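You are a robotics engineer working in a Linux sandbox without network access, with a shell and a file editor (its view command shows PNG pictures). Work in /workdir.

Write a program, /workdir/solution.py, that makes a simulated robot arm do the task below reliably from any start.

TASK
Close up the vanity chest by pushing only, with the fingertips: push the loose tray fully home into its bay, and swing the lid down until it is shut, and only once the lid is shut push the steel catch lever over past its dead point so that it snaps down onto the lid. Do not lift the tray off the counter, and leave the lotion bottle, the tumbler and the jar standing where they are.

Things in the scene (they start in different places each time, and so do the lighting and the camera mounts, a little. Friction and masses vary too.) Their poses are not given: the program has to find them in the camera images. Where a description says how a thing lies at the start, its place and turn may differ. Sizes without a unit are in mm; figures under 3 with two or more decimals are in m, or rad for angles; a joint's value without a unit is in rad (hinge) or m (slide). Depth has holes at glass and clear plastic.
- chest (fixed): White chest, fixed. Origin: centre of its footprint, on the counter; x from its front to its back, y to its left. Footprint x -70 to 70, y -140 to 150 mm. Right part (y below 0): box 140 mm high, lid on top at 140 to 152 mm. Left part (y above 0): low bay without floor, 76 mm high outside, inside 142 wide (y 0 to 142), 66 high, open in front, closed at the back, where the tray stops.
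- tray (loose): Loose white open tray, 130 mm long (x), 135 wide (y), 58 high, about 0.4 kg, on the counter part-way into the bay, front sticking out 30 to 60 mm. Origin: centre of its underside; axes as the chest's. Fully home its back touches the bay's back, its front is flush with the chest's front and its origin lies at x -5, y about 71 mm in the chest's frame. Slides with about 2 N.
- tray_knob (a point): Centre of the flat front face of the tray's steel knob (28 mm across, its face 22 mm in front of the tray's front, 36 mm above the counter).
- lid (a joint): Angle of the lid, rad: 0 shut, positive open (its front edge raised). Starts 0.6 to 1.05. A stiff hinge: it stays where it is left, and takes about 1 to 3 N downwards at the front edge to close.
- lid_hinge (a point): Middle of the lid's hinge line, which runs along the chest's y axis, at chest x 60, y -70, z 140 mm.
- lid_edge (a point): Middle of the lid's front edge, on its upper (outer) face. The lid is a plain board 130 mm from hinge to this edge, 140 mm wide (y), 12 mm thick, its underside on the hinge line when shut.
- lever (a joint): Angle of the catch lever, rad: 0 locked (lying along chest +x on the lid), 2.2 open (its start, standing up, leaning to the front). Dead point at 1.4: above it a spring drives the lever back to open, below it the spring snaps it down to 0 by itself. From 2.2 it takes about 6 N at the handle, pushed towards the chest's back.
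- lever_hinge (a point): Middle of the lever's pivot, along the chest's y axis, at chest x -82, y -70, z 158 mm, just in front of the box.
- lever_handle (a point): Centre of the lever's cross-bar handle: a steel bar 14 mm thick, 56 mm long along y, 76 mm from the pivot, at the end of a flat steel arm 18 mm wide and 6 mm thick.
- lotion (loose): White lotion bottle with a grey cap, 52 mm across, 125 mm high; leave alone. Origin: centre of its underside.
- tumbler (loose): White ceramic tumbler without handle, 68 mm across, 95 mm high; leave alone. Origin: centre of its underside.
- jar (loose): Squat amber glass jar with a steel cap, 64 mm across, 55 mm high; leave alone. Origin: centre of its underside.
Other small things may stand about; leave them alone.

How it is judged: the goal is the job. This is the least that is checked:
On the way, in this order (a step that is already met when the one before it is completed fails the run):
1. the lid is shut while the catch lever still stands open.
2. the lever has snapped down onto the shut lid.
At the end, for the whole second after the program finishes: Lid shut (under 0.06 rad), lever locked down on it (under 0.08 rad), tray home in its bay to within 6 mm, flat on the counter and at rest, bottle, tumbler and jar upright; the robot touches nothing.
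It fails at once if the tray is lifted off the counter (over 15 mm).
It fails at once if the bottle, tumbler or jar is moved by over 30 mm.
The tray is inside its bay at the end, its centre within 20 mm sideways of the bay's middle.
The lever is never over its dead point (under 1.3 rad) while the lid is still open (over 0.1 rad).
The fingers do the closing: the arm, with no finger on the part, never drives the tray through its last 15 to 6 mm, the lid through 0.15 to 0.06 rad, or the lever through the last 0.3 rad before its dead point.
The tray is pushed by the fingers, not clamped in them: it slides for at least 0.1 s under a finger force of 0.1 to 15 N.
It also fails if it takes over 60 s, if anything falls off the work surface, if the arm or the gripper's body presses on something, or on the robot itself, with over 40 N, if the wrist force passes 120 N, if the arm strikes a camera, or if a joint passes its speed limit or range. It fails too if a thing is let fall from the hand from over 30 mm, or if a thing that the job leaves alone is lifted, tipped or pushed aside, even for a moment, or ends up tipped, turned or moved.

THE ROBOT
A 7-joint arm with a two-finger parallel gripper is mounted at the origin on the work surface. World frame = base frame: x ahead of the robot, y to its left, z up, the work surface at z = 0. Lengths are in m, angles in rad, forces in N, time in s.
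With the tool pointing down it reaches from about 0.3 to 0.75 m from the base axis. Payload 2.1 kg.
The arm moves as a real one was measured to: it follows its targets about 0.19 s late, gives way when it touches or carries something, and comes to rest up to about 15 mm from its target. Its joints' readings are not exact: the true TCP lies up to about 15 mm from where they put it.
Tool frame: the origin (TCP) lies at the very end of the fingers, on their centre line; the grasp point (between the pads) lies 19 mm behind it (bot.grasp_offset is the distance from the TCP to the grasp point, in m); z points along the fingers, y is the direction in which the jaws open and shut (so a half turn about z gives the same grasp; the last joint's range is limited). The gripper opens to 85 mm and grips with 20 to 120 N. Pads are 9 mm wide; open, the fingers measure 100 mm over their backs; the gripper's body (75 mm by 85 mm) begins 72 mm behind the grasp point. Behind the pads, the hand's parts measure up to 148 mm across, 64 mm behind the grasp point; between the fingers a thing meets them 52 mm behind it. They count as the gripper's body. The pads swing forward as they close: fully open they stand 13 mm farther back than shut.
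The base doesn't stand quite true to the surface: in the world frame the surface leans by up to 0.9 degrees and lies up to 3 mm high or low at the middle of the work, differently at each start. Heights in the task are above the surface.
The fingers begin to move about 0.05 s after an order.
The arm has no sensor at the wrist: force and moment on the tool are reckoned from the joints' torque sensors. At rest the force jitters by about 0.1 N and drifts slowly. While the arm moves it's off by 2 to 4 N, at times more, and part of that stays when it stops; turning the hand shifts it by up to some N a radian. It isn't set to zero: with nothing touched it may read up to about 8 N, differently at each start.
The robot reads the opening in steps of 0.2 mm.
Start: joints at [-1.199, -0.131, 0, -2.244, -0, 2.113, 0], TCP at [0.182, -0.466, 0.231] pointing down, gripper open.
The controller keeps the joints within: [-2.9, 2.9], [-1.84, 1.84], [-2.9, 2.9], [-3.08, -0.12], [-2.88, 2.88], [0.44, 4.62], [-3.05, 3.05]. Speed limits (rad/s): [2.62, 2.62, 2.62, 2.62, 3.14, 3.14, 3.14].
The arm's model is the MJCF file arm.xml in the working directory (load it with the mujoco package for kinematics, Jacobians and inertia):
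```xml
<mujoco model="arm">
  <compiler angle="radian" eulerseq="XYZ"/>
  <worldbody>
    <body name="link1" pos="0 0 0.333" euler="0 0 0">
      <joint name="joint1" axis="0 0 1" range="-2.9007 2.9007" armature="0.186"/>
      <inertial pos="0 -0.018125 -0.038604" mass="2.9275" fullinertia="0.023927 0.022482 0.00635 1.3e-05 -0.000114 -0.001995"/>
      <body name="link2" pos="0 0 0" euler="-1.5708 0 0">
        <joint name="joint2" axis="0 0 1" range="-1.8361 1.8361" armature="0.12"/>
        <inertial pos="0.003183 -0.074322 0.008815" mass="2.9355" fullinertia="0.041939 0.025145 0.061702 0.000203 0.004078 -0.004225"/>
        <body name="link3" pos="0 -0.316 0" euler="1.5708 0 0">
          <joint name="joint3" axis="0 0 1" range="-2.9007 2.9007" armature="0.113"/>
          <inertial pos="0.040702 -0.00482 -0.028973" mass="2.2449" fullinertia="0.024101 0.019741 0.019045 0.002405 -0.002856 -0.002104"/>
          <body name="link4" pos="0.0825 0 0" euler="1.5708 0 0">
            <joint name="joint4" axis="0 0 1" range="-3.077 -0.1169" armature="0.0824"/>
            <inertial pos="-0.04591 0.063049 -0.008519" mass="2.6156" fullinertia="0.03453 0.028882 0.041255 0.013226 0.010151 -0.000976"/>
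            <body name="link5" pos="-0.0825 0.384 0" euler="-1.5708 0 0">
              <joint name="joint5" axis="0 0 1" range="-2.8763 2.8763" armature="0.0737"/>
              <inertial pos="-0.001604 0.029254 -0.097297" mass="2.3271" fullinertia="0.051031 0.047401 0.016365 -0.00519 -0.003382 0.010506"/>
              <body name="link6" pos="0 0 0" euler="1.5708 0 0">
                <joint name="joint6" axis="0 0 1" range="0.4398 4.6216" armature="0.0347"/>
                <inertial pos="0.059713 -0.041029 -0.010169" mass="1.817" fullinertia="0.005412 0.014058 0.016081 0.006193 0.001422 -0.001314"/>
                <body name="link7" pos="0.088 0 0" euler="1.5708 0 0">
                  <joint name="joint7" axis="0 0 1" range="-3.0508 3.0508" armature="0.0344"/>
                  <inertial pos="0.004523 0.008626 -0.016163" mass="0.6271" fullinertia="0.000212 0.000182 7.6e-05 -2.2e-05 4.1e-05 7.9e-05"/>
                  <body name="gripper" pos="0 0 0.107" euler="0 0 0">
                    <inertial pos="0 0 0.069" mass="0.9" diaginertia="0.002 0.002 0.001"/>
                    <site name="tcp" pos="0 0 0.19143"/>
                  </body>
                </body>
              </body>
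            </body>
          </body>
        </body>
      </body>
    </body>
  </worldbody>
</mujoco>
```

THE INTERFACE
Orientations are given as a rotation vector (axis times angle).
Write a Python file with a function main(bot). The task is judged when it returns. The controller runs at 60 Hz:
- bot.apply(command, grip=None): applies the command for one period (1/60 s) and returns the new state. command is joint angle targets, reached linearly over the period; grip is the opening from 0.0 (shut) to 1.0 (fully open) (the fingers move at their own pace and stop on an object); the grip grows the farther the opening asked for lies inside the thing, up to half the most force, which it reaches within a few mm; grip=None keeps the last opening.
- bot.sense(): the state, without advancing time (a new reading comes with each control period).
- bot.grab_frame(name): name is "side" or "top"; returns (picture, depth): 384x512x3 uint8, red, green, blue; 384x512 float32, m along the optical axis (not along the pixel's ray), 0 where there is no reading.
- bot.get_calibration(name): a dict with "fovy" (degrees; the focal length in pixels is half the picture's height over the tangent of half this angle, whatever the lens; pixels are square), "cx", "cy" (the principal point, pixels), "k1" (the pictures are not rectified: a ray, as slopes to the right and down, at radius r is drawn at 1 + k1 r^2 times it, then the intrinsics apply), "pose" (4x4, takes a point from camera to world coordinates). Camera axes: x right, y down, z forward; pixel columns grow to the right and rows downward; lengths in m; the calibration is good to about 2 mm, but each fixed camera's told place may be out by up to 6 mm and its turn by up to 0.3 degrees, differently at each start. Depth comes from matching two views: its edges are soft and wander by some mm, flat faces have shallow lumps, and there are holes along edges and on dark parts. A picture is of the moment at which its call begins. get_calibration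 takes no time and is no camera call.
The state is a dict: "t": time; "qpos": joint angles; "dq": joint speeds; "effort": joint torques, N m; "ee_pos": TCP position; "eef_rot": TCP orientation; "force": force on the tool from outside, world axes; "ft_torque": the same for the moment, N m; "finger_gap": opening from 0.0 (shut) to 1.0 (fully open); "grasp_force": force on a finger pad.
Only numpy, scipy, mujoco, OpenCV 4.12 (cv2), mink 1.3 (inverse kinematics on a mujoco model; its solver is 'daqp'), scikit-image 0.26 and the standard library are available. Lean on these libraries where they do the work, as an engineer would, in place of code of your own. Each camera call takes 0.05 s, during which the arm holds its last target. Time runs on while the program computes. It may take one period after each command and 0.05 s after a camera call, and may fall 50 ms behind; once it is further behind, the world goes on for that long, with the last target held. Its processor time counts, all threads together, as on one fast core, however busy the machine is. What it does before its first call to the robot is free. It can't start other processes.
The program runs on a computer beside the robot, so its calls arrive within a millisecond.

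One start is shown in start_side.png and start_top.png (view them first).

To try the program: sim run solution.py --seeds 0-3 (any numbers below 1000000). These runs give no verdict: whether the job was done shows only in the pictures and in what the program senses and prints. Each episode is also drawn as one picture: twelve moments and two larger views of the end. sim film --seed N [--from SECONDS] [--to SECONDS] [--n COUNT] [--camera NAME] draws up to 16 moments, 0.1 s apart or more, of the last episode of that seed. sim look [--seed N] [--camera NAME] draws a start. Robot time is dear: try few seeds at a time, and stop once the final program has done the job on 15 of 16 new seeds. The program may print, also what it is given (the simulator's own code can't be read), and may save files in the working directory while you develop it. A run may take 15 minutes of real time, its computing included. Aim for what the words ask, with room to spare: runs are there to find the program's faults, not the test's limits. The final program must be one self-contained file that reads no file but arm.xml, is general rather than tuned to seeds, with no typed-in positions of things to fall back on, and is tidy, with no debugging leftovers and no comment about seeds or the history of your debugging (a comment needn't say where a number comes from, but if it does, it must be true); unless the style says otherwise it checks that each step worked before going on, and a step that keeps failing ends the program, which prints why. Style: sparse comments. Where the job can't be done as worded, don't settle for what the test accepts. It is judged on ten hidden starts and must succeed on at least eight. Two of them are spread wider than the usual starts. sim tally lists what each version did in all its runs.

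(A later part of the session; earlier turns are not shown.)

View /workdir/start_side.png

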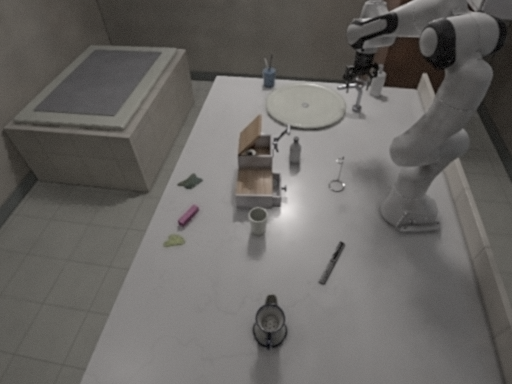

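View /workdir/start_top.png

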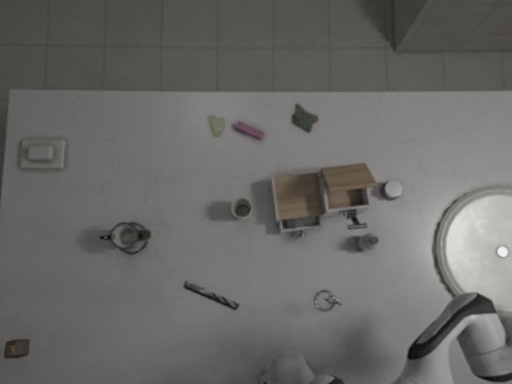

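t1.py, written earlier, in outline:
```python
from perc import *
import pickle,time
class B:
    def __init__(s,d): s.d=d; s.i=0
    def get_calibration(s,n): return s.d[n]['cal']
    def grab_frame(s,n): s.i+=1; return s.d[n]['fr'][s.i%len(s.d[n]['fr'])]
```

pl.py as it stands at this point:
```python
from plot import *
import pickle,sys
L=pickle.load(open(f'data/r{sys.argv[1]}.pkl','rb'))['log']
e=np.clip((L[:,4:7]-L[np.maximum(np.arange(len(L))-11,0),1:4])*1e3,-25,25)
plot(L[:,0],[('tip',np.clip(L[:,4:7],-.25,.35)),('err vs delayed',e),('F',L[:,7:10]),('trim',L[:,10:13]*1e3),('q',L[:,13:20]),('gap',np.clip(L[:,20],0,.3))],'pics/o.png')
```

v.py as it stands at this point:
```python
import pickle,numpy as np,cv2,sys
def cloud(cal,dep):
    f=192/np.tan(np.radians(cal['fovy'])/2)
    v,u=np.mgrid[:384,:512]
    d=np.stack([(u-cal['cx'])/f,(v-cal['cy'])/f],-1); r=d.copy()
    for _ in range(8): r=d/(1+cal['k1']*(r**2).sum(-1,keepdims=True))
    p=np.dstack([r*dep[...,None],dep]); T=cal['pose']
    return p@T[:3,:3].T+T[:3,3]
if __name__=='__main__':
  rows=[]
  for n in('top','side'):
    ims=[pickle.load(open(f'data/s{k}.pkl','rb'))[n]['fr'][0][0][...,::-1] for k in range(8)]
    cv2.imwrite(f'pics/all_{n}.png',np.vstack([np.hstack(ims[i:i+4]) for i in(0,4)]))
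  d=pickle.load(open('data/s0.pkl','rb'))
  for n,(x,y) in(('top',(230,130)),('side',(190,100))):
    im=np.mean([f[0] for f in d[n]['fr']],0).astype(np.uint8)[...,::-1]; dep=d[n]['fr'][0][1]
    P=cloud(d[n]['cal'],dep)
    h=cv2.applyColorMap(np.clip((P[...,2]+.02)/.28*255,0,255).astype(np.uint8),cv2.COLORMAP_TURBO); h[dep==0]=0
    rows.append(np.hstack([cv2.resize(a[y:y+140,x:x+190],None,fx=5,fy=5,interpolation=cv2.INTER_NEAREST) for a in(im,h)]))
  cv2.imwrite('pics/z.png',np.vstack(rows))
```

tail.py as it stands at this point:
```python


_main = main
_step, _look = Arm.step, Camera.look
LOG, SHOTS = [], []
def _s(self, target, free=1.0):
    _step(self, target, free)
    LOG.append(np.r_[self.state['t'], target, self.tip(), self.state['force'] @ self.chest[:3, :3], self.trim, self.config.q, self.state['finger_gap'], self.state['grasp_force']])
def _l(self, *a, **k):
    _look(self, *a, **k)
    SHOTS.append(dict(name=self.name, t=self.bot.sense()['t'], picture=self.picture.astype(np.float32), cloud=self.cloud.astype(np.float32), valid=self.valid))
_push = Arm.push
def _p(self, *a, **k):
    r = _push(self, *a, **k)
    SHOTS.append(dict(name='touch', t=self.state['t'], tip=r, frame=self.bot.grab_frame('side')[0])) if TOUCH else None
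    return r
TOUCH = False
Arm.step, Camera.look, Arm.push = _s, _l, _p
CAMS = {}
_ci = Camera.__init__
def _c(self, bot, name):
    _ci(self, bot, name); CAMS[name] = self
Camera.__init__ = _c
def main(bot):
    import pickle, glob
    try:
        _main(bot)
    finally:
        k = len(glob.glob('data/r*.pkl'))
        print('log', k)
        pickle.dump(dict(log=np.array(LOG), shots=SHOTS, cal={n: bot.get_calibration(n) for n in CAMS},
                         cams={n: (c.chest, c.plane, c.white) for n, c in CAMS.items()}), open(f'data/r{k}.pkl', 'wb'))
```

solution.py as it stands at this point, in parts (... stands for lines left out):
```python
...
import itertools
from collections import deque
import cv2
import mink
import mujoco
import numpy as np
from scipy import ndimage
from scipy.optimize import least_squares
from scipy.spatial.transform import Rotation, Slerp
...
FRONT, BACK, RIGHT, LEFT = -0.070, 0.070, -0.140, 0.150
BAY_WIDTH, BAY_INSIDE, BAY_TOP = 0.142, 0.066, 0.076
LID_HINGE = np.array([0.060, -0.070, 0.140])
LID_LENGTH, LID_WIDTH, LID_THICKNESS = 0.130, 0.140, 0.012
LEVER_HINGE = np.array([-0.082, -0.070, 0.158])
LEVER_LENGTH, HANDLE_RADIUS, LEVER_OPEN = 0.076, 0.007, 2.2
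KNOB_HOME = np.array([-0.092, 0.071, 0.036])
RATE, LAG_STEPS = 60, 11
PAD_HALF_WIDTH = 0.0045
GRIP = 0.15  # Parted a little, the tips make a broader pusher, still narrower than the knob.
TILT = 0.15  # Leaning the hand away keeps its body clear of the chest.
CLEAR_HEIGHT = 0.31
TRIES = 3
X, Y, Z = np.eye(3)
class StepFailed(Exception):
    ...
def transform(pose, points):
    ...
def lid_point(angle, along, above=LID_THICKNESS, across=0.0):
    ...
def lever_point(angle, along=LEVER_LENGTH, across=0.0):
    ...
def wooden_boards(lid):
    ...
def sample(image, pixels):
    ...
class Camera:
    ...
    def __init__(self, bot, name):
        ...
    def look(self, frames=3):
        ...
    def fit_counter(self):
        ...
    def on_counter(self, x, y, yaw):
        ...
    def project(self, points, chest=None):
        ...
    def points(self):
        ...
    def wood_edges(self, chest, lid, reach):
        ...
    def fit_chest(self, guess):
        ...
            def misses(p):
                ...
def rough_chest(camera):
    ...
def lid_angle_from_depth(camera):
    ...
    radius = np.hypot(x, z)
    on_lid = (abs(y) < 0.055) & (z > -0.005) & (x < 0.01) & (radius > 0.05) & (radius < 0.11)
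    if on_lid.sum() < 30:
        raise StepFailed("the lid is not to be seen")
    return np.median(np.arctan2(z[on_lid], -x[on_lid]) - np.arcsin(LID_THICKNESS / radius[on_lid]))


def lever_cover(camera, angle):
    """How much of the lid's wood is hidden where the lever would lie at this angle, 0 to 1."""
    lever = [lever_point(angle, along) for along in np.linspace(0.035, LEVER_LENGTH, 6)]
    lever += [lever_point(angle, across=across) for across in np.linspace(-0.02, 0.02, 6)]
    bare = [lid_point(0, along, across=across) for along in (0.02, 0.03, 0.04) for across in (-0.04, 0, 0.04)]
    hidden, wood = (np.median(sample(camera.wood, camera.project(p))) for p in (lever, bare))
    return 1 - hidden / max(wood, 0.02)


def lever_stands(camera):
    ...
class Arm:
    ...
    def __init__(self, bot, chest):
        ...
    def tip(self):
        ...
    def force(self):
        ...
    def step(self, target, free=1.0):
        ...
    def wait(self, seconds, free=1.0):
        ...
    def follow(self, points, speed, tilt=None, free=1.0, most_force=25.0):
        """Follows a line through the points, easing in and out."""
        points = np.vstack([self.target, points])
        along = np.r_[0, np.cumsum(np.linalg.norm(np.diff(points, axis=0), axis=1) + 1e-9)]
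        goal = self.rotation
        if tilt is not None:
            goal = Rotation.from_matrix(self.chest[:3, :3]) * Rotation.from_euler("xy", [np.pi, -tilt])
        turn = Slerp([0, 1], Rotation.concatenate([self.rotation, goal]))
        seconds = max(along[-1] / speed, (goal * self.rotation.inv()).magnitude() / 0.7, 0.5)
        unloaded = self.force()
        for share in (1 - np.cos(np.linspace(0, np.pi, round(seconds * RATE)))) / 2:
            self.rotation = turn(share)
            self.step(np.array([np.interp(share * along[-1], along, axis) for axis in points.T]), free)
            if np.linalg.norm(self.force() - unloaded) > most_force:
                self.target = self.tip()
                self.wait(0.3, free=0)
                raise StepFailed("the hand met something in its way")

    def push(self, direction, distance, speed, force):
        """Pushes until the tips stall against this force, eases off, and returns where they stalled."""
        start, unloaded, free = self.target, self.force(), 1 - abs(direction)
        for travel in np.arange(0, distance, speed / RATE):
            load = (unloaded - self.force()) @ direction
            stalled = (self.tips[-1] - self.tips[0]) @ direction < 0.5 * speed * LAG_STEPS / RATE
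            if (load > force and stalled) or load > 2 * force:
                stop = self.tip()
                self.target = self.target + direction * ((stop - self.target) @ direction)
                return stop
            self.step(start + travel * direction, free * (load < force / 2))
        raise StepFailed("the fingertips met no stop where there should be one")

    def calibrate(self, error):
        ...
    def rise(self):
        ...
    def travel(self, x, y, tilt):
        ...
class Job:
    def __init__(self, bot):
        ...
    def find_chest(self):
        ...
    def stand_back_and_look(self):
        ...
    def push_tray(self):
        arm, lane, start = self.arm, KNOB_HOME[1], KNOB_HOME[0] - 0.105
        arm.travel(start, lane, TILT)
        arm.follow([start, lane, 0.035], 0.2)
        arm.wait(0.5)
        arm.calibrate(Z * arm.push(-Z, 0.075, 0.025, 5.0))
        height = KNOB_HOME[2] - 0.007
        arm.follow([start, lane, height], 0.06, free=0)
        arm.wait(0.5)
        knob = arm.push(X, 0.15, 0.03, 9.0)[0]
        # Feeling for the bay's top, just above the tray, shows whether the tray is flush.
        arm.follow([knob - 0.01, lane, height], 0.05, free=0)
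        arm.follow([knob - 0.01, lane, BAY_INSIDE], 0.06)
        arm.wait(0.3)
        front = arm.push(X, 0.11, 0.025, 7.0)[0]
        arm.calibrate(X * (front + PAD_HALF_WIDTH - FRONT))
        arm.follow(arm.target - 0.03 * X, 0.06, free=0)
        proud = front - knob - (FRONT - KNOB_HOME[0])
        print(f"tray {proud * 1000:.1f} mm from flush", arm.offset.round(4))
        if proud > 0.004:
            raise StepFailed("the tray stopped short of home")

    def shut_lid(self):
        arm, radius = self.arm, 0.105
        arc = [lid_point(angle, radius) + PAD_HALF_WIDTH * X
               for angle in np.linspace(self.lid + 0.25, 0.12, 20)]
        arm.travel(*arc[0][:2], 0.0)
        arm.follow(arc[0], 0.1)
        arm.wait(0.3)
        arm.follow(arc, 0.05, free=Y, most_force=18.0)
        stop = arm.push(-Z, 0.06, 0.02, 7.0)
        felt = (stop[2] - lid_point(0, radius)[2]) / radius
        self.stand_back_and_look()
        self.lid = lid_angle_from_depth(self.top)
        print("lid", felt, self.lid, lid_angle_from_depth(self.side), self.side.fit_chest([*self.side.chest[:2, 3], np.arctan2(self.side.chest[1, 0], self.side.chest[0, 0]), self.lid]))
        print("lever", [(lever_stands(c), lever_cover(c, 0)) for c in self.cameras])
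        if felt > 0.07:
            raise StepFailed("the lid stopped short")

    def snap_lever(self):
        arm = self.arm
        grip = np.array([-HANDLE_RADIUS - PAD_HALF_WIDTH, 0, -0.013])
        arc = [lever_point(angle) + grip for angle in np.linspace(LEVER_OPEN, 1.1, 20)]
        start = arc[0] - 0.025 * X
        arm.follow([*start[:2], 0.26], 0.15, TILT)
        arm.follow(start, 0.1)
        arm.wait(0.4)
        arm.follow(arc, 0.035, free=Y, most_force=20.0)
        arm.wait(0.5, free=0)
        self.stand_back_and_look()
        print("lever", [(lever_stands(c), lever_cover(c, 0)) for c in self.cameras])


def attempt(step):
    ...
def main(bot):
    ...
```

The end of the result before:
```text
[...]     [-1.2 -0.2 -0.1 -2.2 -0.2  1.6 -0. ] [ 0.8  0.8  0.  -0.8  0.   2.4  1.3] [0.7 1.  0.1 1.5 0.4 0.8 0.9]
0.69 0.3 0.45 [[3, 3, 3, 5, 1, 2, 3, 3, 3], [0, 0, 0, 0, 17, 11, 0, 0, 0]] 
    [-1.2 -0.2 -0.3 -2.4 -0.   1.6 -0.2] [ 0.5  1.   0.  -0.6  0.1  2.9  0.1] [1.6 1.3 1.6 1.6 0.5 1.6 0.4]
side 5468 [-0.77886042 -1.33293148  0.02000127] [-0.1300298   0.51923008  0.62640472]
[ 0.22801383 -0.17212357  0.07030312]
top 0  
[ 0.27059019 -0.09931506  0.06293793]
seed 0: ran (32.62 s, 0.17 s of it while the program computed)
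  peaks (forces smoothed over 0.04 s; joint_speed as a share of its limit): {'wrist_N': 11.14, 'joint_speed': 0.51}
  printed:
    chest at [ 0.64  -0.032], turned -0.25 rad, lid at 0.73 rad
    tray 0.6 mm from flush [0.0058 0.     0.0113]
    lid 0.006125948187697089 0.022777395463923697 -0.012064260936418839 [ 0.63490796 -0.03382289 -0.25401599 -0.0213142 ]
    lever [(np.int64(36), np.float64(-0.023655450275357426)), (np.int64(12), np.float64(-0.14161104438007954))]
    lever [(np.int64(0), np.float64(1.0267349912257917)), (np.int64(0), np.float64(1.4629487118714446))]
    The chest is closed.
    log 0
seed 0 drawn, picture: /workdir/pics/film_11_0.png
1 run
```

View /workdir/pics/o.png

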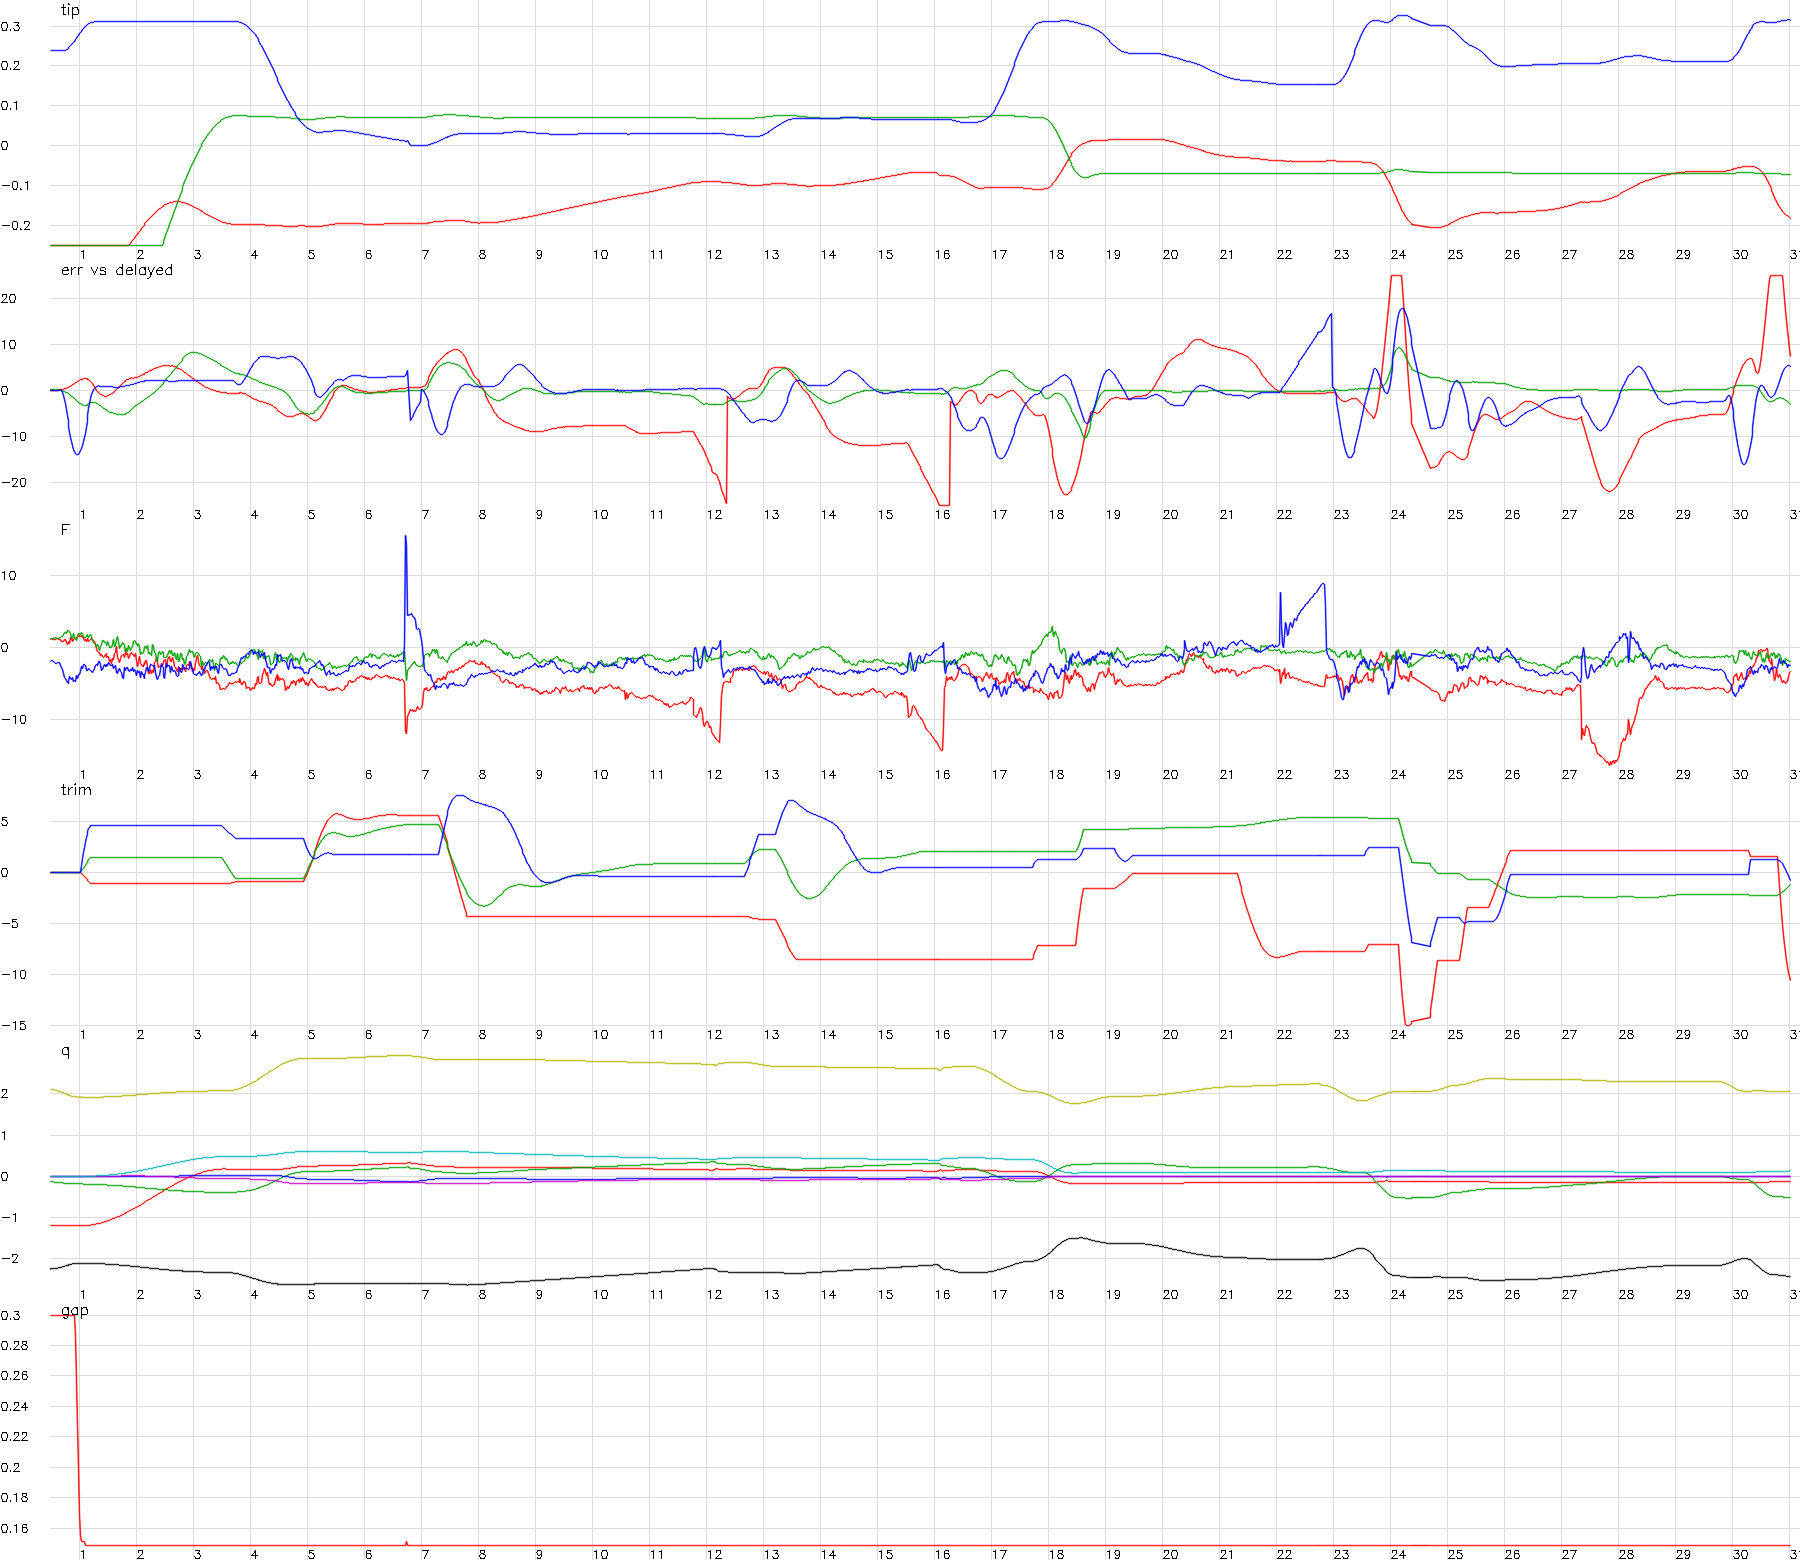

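```bash
cd /workdir; cat > ps.py <<'E'
import pickle,sys,cv2,numpy as np, solution as S
from t1 import B
rows=[]
for k in sys.argv[1:]:
    d=pickle.load(open(f'data/r{k}.pkl','rb')); cams={}
    for n in d['cal']:
        c=cams[n]=S.Camera(B({n:dict(cal=d['cal'][n])}),n); c.chest,c.plane,c.white=d['cams'][n]
    r=[]
    for s in d['shots'][2:]:
        c=cams.get(s['name'],cams['side']); pic=s['frame'] if s['name']=='touch' else s['picture']
        im=cv2.resize(np.clip(pic[...,::-1]*1.2,0,255).astype(np.uint8),None,fx=4,fy=4,interpolation=cv2.INTER_CUBIC)
        P=lambda p:tuple(np.round(c.project(np.array(p))*4+1.5).astype(int))
        if s['name']=='touch': cv2.circle(im,P(s['tip']),2,(0,0,255),-1)
        u,v=P([-.07,0,.1]); r.append(im[v-240:v+240,u-250:u+250])
    while len(r)%4: r.append(r[0]*0)
    rows+= [np.hstack(r[i:i+4]) for i in range(0,len(r),4)]
cv2.imwrite('pics/o.png',np.vstack(rows))
E
python ps.py 0; sim film --seed 0 --from 27 --to 30 --n 12 --camera side
```

View /workdir/pics/o.png

```text
picture: /workdir/pics/part_0_0.png
```

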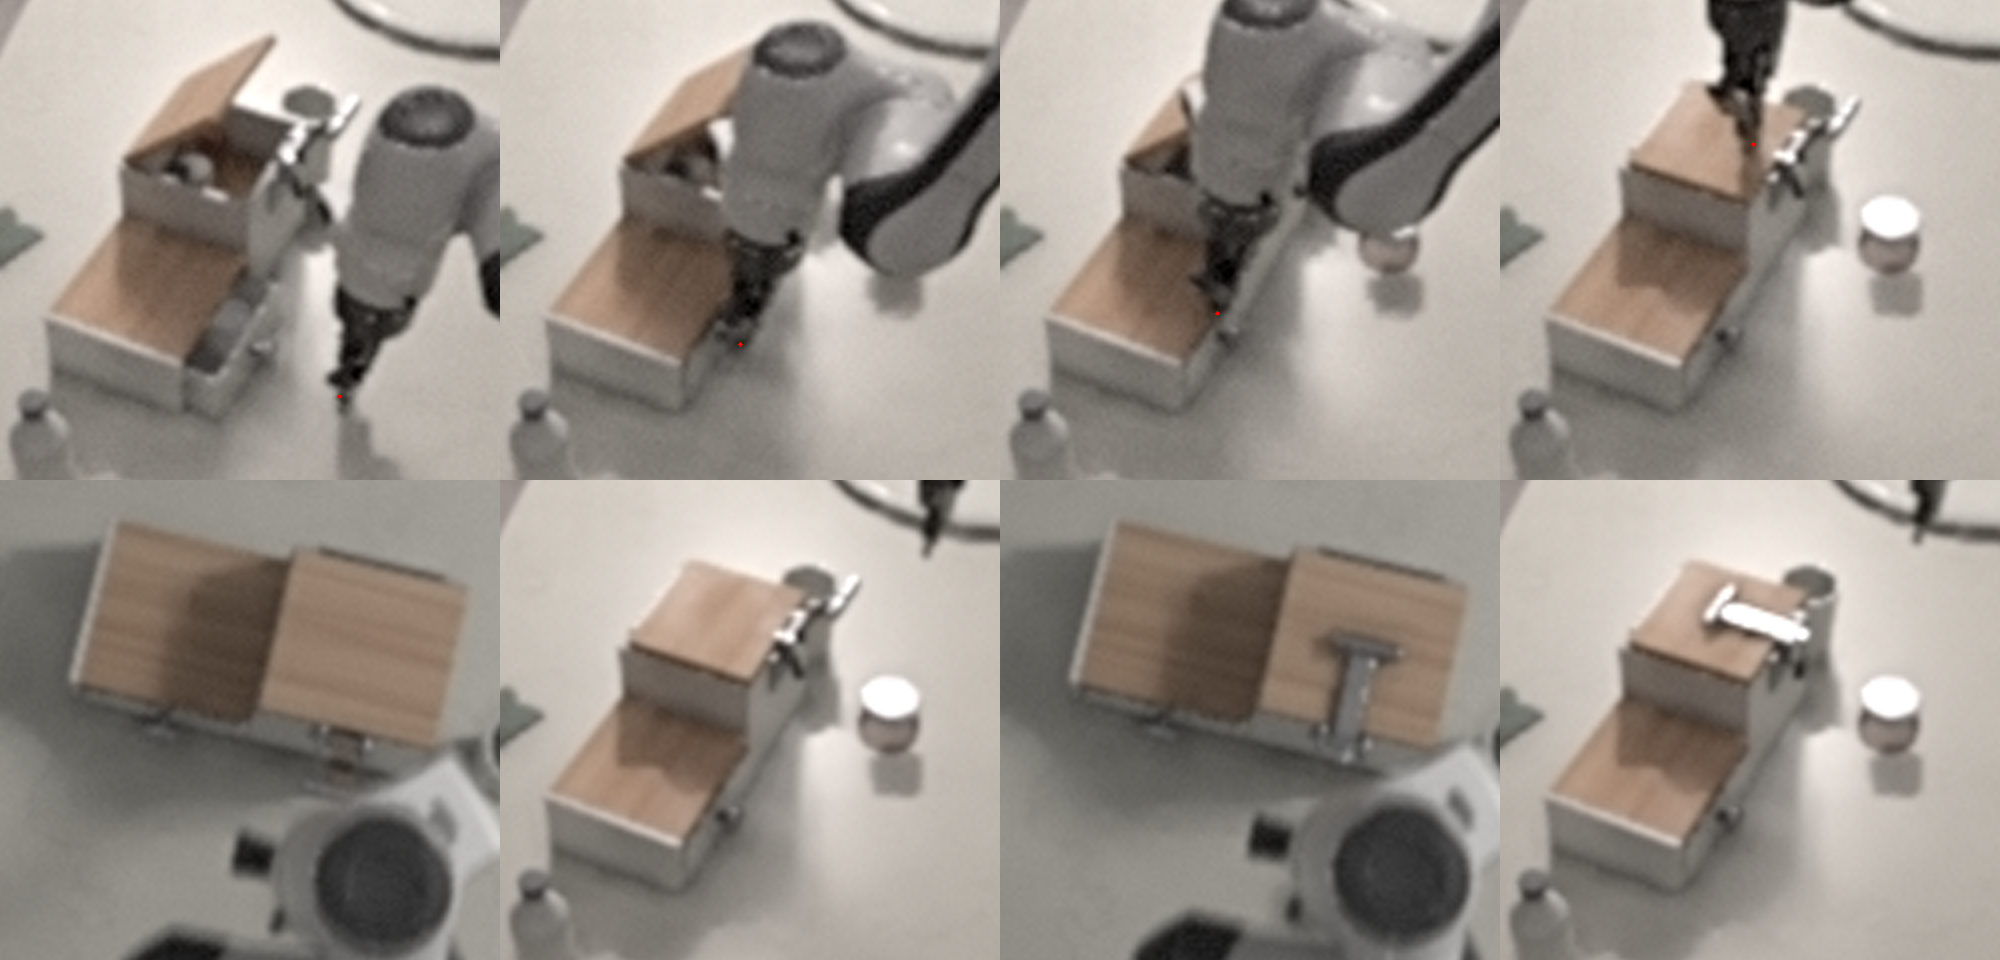

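```bash
cd /workdir; python - <<'E'
import re
s=open('solution.py').read()
a=s.index('def lever_cover'); b=s.index('class Arm')
s=s[:a]+'''def lever_cover(camera):
    """How fully the wood is hidden where the locked lever would lie, 0 to 1."""
    lever = [lever_point(0, along) for along in np.linspace(0.035, LEVER_LENGTH, 6)]
    lever += [lever_point(0, across=across) for across in np.linspace(-0.02, 0.02, 6)]
    bare = [lid_point(0, along, across=across) for along in (0.02, 0.03, 0.04) for across in (-0.04, 0, 0.04)]
    hidden, wood = (np.median(sample(camera.wood, camera.project(p))) for p in (lever, bare))
    return np.clip(1 - hidden / max(wood, 0.02), 0, 1)


'''+s[b:]
s=s.replace('''        seconds = max(along[-1] / speed, (goal * self.rotation.inv()).magnitude() / 0.7, 0.5)
''','''        angle = (goal * self.rotation.inv()).magnitude()
        seconds = max(along[-1] / speed, 2.8 * np.sqrt(along[-1]), angle / 0.7, 0.4)
''')
s=s.replace('''            if np.linalg.norm(self.force() - unloaded) > most_force:
                self.target = self.tip()
                self.wait(0.3, free=0)
''','''            load = self.force() - unloaded
            if np.linalg.norm(load) > most_force:
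                self.target = self.tip() + 0.015 * load / np.linalg.norm(load)
                self.wait(0.5, free=0)
''')
s=s.replace('''                self.target = self.target + direction * ((stop - self.target) @ direction)
''','''                self.follow(self.target + direction * ((stop - self.target) @ direction), 0.1, free=0)
''').replace("stalls against","stall against")
s=s.replace('''        arm.follow([knob - 0.01, lane, height], 0.05, free=0)
        arm.follow([knob - 0.01, lane, BAY_INSIDE], 0.06)
''','''        arm.follow([knob - 0.02, lane, height], 0.05, free=0)
        arm.follow([knob - 0.02, lane, BAY_INSIDE + 0.002], 0.06)
''').replace("arm.push(X, 0.11, 0.025, 7.0)","arm.push(X, 0.13, 0.025, 7.0)")
a=s.index('        self.lid = lid_angle_from_depth(self.top)\n        print'); b=s.index('    def snap_lever')
s=s[:a]+'''        self.lid = np.median([felt, *map(lid_angle_from_depth, self.cameras)])
        print(f"lid at {self.lid:.3f} rad", np.round([felt, *map(lid_angle_from_depth, self.cameras), *map(lever_cover, self.cameras)], 3))
        if self.lid > 0.05:
            raise StepFailed("the lid is not shut")

'''+s[b:]
s=s.replace("np.linspace(LEVER_OPEN, 1.1, 20)","np.linspace(LEVER_OPEN, 1.0, 20)")
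s=s.replace('''        print("lever", [(lever_stands(c), lever_cover(c, 0)) for c in self.cameras])
''','''        print("lever", np.round([lever_cover(c) for c in self.cameras], 2))
        if np.mean([lever_cover(camera) for camera in self.cameras]) < 0.5:
            raise StepFailed("the lever is not down on the lid")
''')
open('solution.py','w').write(s)
E
cat > ob.py <<'E'
import solution as S,pickle,numpy as np
from t1 import B
from scipy import ndimage as N
for k in range(8):
    b=B(pickle.load(open(f'data/s{k}.pkl','rb'))); t=S.Camera(b,'top'); t.look(); g=S.rough_chest(t); t.chest=t.on_counter(*g)
    f=t.fit_chest([*g,S.lid_angle_from_depth(t)]); t.chest=t.on_counter(*f[:3])
    P=S.transform(np.linalg.inv(t.chest),t.cloud)
    m=t.valid&(P[...,2]>.03)&(P[...,2]<.2)&(abs(P[...,0]+.05)<.35)&(abs(P[...,1])<.35)
    L,n=N.label(N.binary_closing(m,iterations=2)); o=[]
    for i in range(1,n+1):
        p=P[(L==i)&m]
        if 10<len(p)<1200: o.append((np.r_[p[:,:2].mean(0),p[:,2].max()]*1e3).round().astype(int).tolist())
    print(k,o)
E
python ob.py; cat solution.py tail.py | sed 's/^TOUCH = False/TOUCH = True/' > dev.py; sim run dev.py --seeds 4-7
```

```text
0 [[-2, 264, 123], [-27, -228, 75], [-103, 76, 45], [-169, -134, 59], [-359, -199, 62]]
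1 [[5, -244, 64], [-4, 228, 125], [-174, -141, 70], [-118, 48, 42], [-197, -101, 45], [-388, -88, 58]]
2 [[53, 261, 74], [15, 241, 64], [1, -237, 55], [-106, 48, 40], [-165, -125, 128]]
3 [[23, 234, 59], [4, -234, 123], [-125, 54, 46], [-152, -111, 67], [-388, -196, 62]]
4 [[-10, 260, 72], [-28, -235, 117], [-102, 110, 37], [-111, 73, 39], [-105, 41, 44], [-178, -114, 59]]
5 [[-33, 273, 71], [-19, -237, 61], [-114, 119, 40], [-131, 58, 36]]
6 [[23, 237, 72], [35, -263, 64], [-169, -105, 120], [-379, -133, 59]]
7 [[33, 256, 75], [-20, -246, 123], [-201, 260, 93], [-175, -118, 64]]
seed 4: ran (38.32 s, 0.3 s of it while the program computed)
  peaks (forces smoothed over 0.04 s; joint_speed as a share of its limit): {'wrist_N': 10.61, 'joint_speed': 0.33}
  printed:
    chest at [0.623 0.047], turned -0.21 rad, lid at 0.66 rad
    tray 0.9 mm from flush [0.0103 0.     0.0097]
    lid at 0.006 rad [ 0.006  0.018 -0.018  0.013  0.   ]
    lever [1. 1.]
    The chest is closed.
    log 3
seed 5: ran (37.54 s, 0.12 s of it while the program computed)
  peaks (forces smoothed over 0.04 s; joint_speed as a share of its limit): {'wrist_N': 15.25, 'joint_speed': 0.35}
  printed:
    chest at [0.575 0.024], turned -0.11 rad, lid at 0.62 rad
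    tray 1.0 mm from flush [0.0074 0.     0.0095]
    lid at 0.008 rad [0.008 0.001 0.008 0.011 0.015]
    lever [0.97 0.83]
    The chest is closed.
    log 1
seed 6: ran (38.42 s, 0.17 s of it while the program computed)
  peaks (forces smoothed over 0.04 s; joint_speed as a share of its limit): {'wrist_N': 13.34, 'joint_speed': 0.37}
  printed:
    chest at [ 0.628 -0.031], turned -0.06 rad, lid at 0.99 rad
    tray 0.6 mm from flush [0.0065 0.     0.0106]
    lid at 0.022 rad [0.003 0.027 0.022 0.    0.   ]
    lever [0.9 0.8]
    The chest is closed.
    log 2
seed 7: ran (39.26 s, 0.19 s of it while the program computed)
  peaks (forces smoothed over 0.04 s; joint_speed as a share of its limit): {'wrist_N': 10.46, 'joint_speed': 0.31}
  printed:
    chest at [0.604 0.23 ], turned -0.14 rad, lid at 0.68 rad
    tray 1.1 mm from flush [0.0066 0.     0.0051]
    lid at -0.008 rad [-0.004 -0.008 -0.008  0.     0.   ]
    lever [0.94 0.98]
    The chest is closed.
    log 4
seed 4 drawn, picture: /workdir/pics/film_15_4.png
seed 5 drawn, picture: /workdir/pics/film_15_5.png
seed 6 drawn, picture: /workdir/pics/film_15_6.png
seed 7 drawn, picture: /workdir/pics/film_15_7.png
4 run
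```

```bash
cd /workdir; python pl.py 2; cp pics/o.png pics/l.png; python ps.py 1 2
```

View /workdir/pics/o.png

View /workdir/pics/l.png

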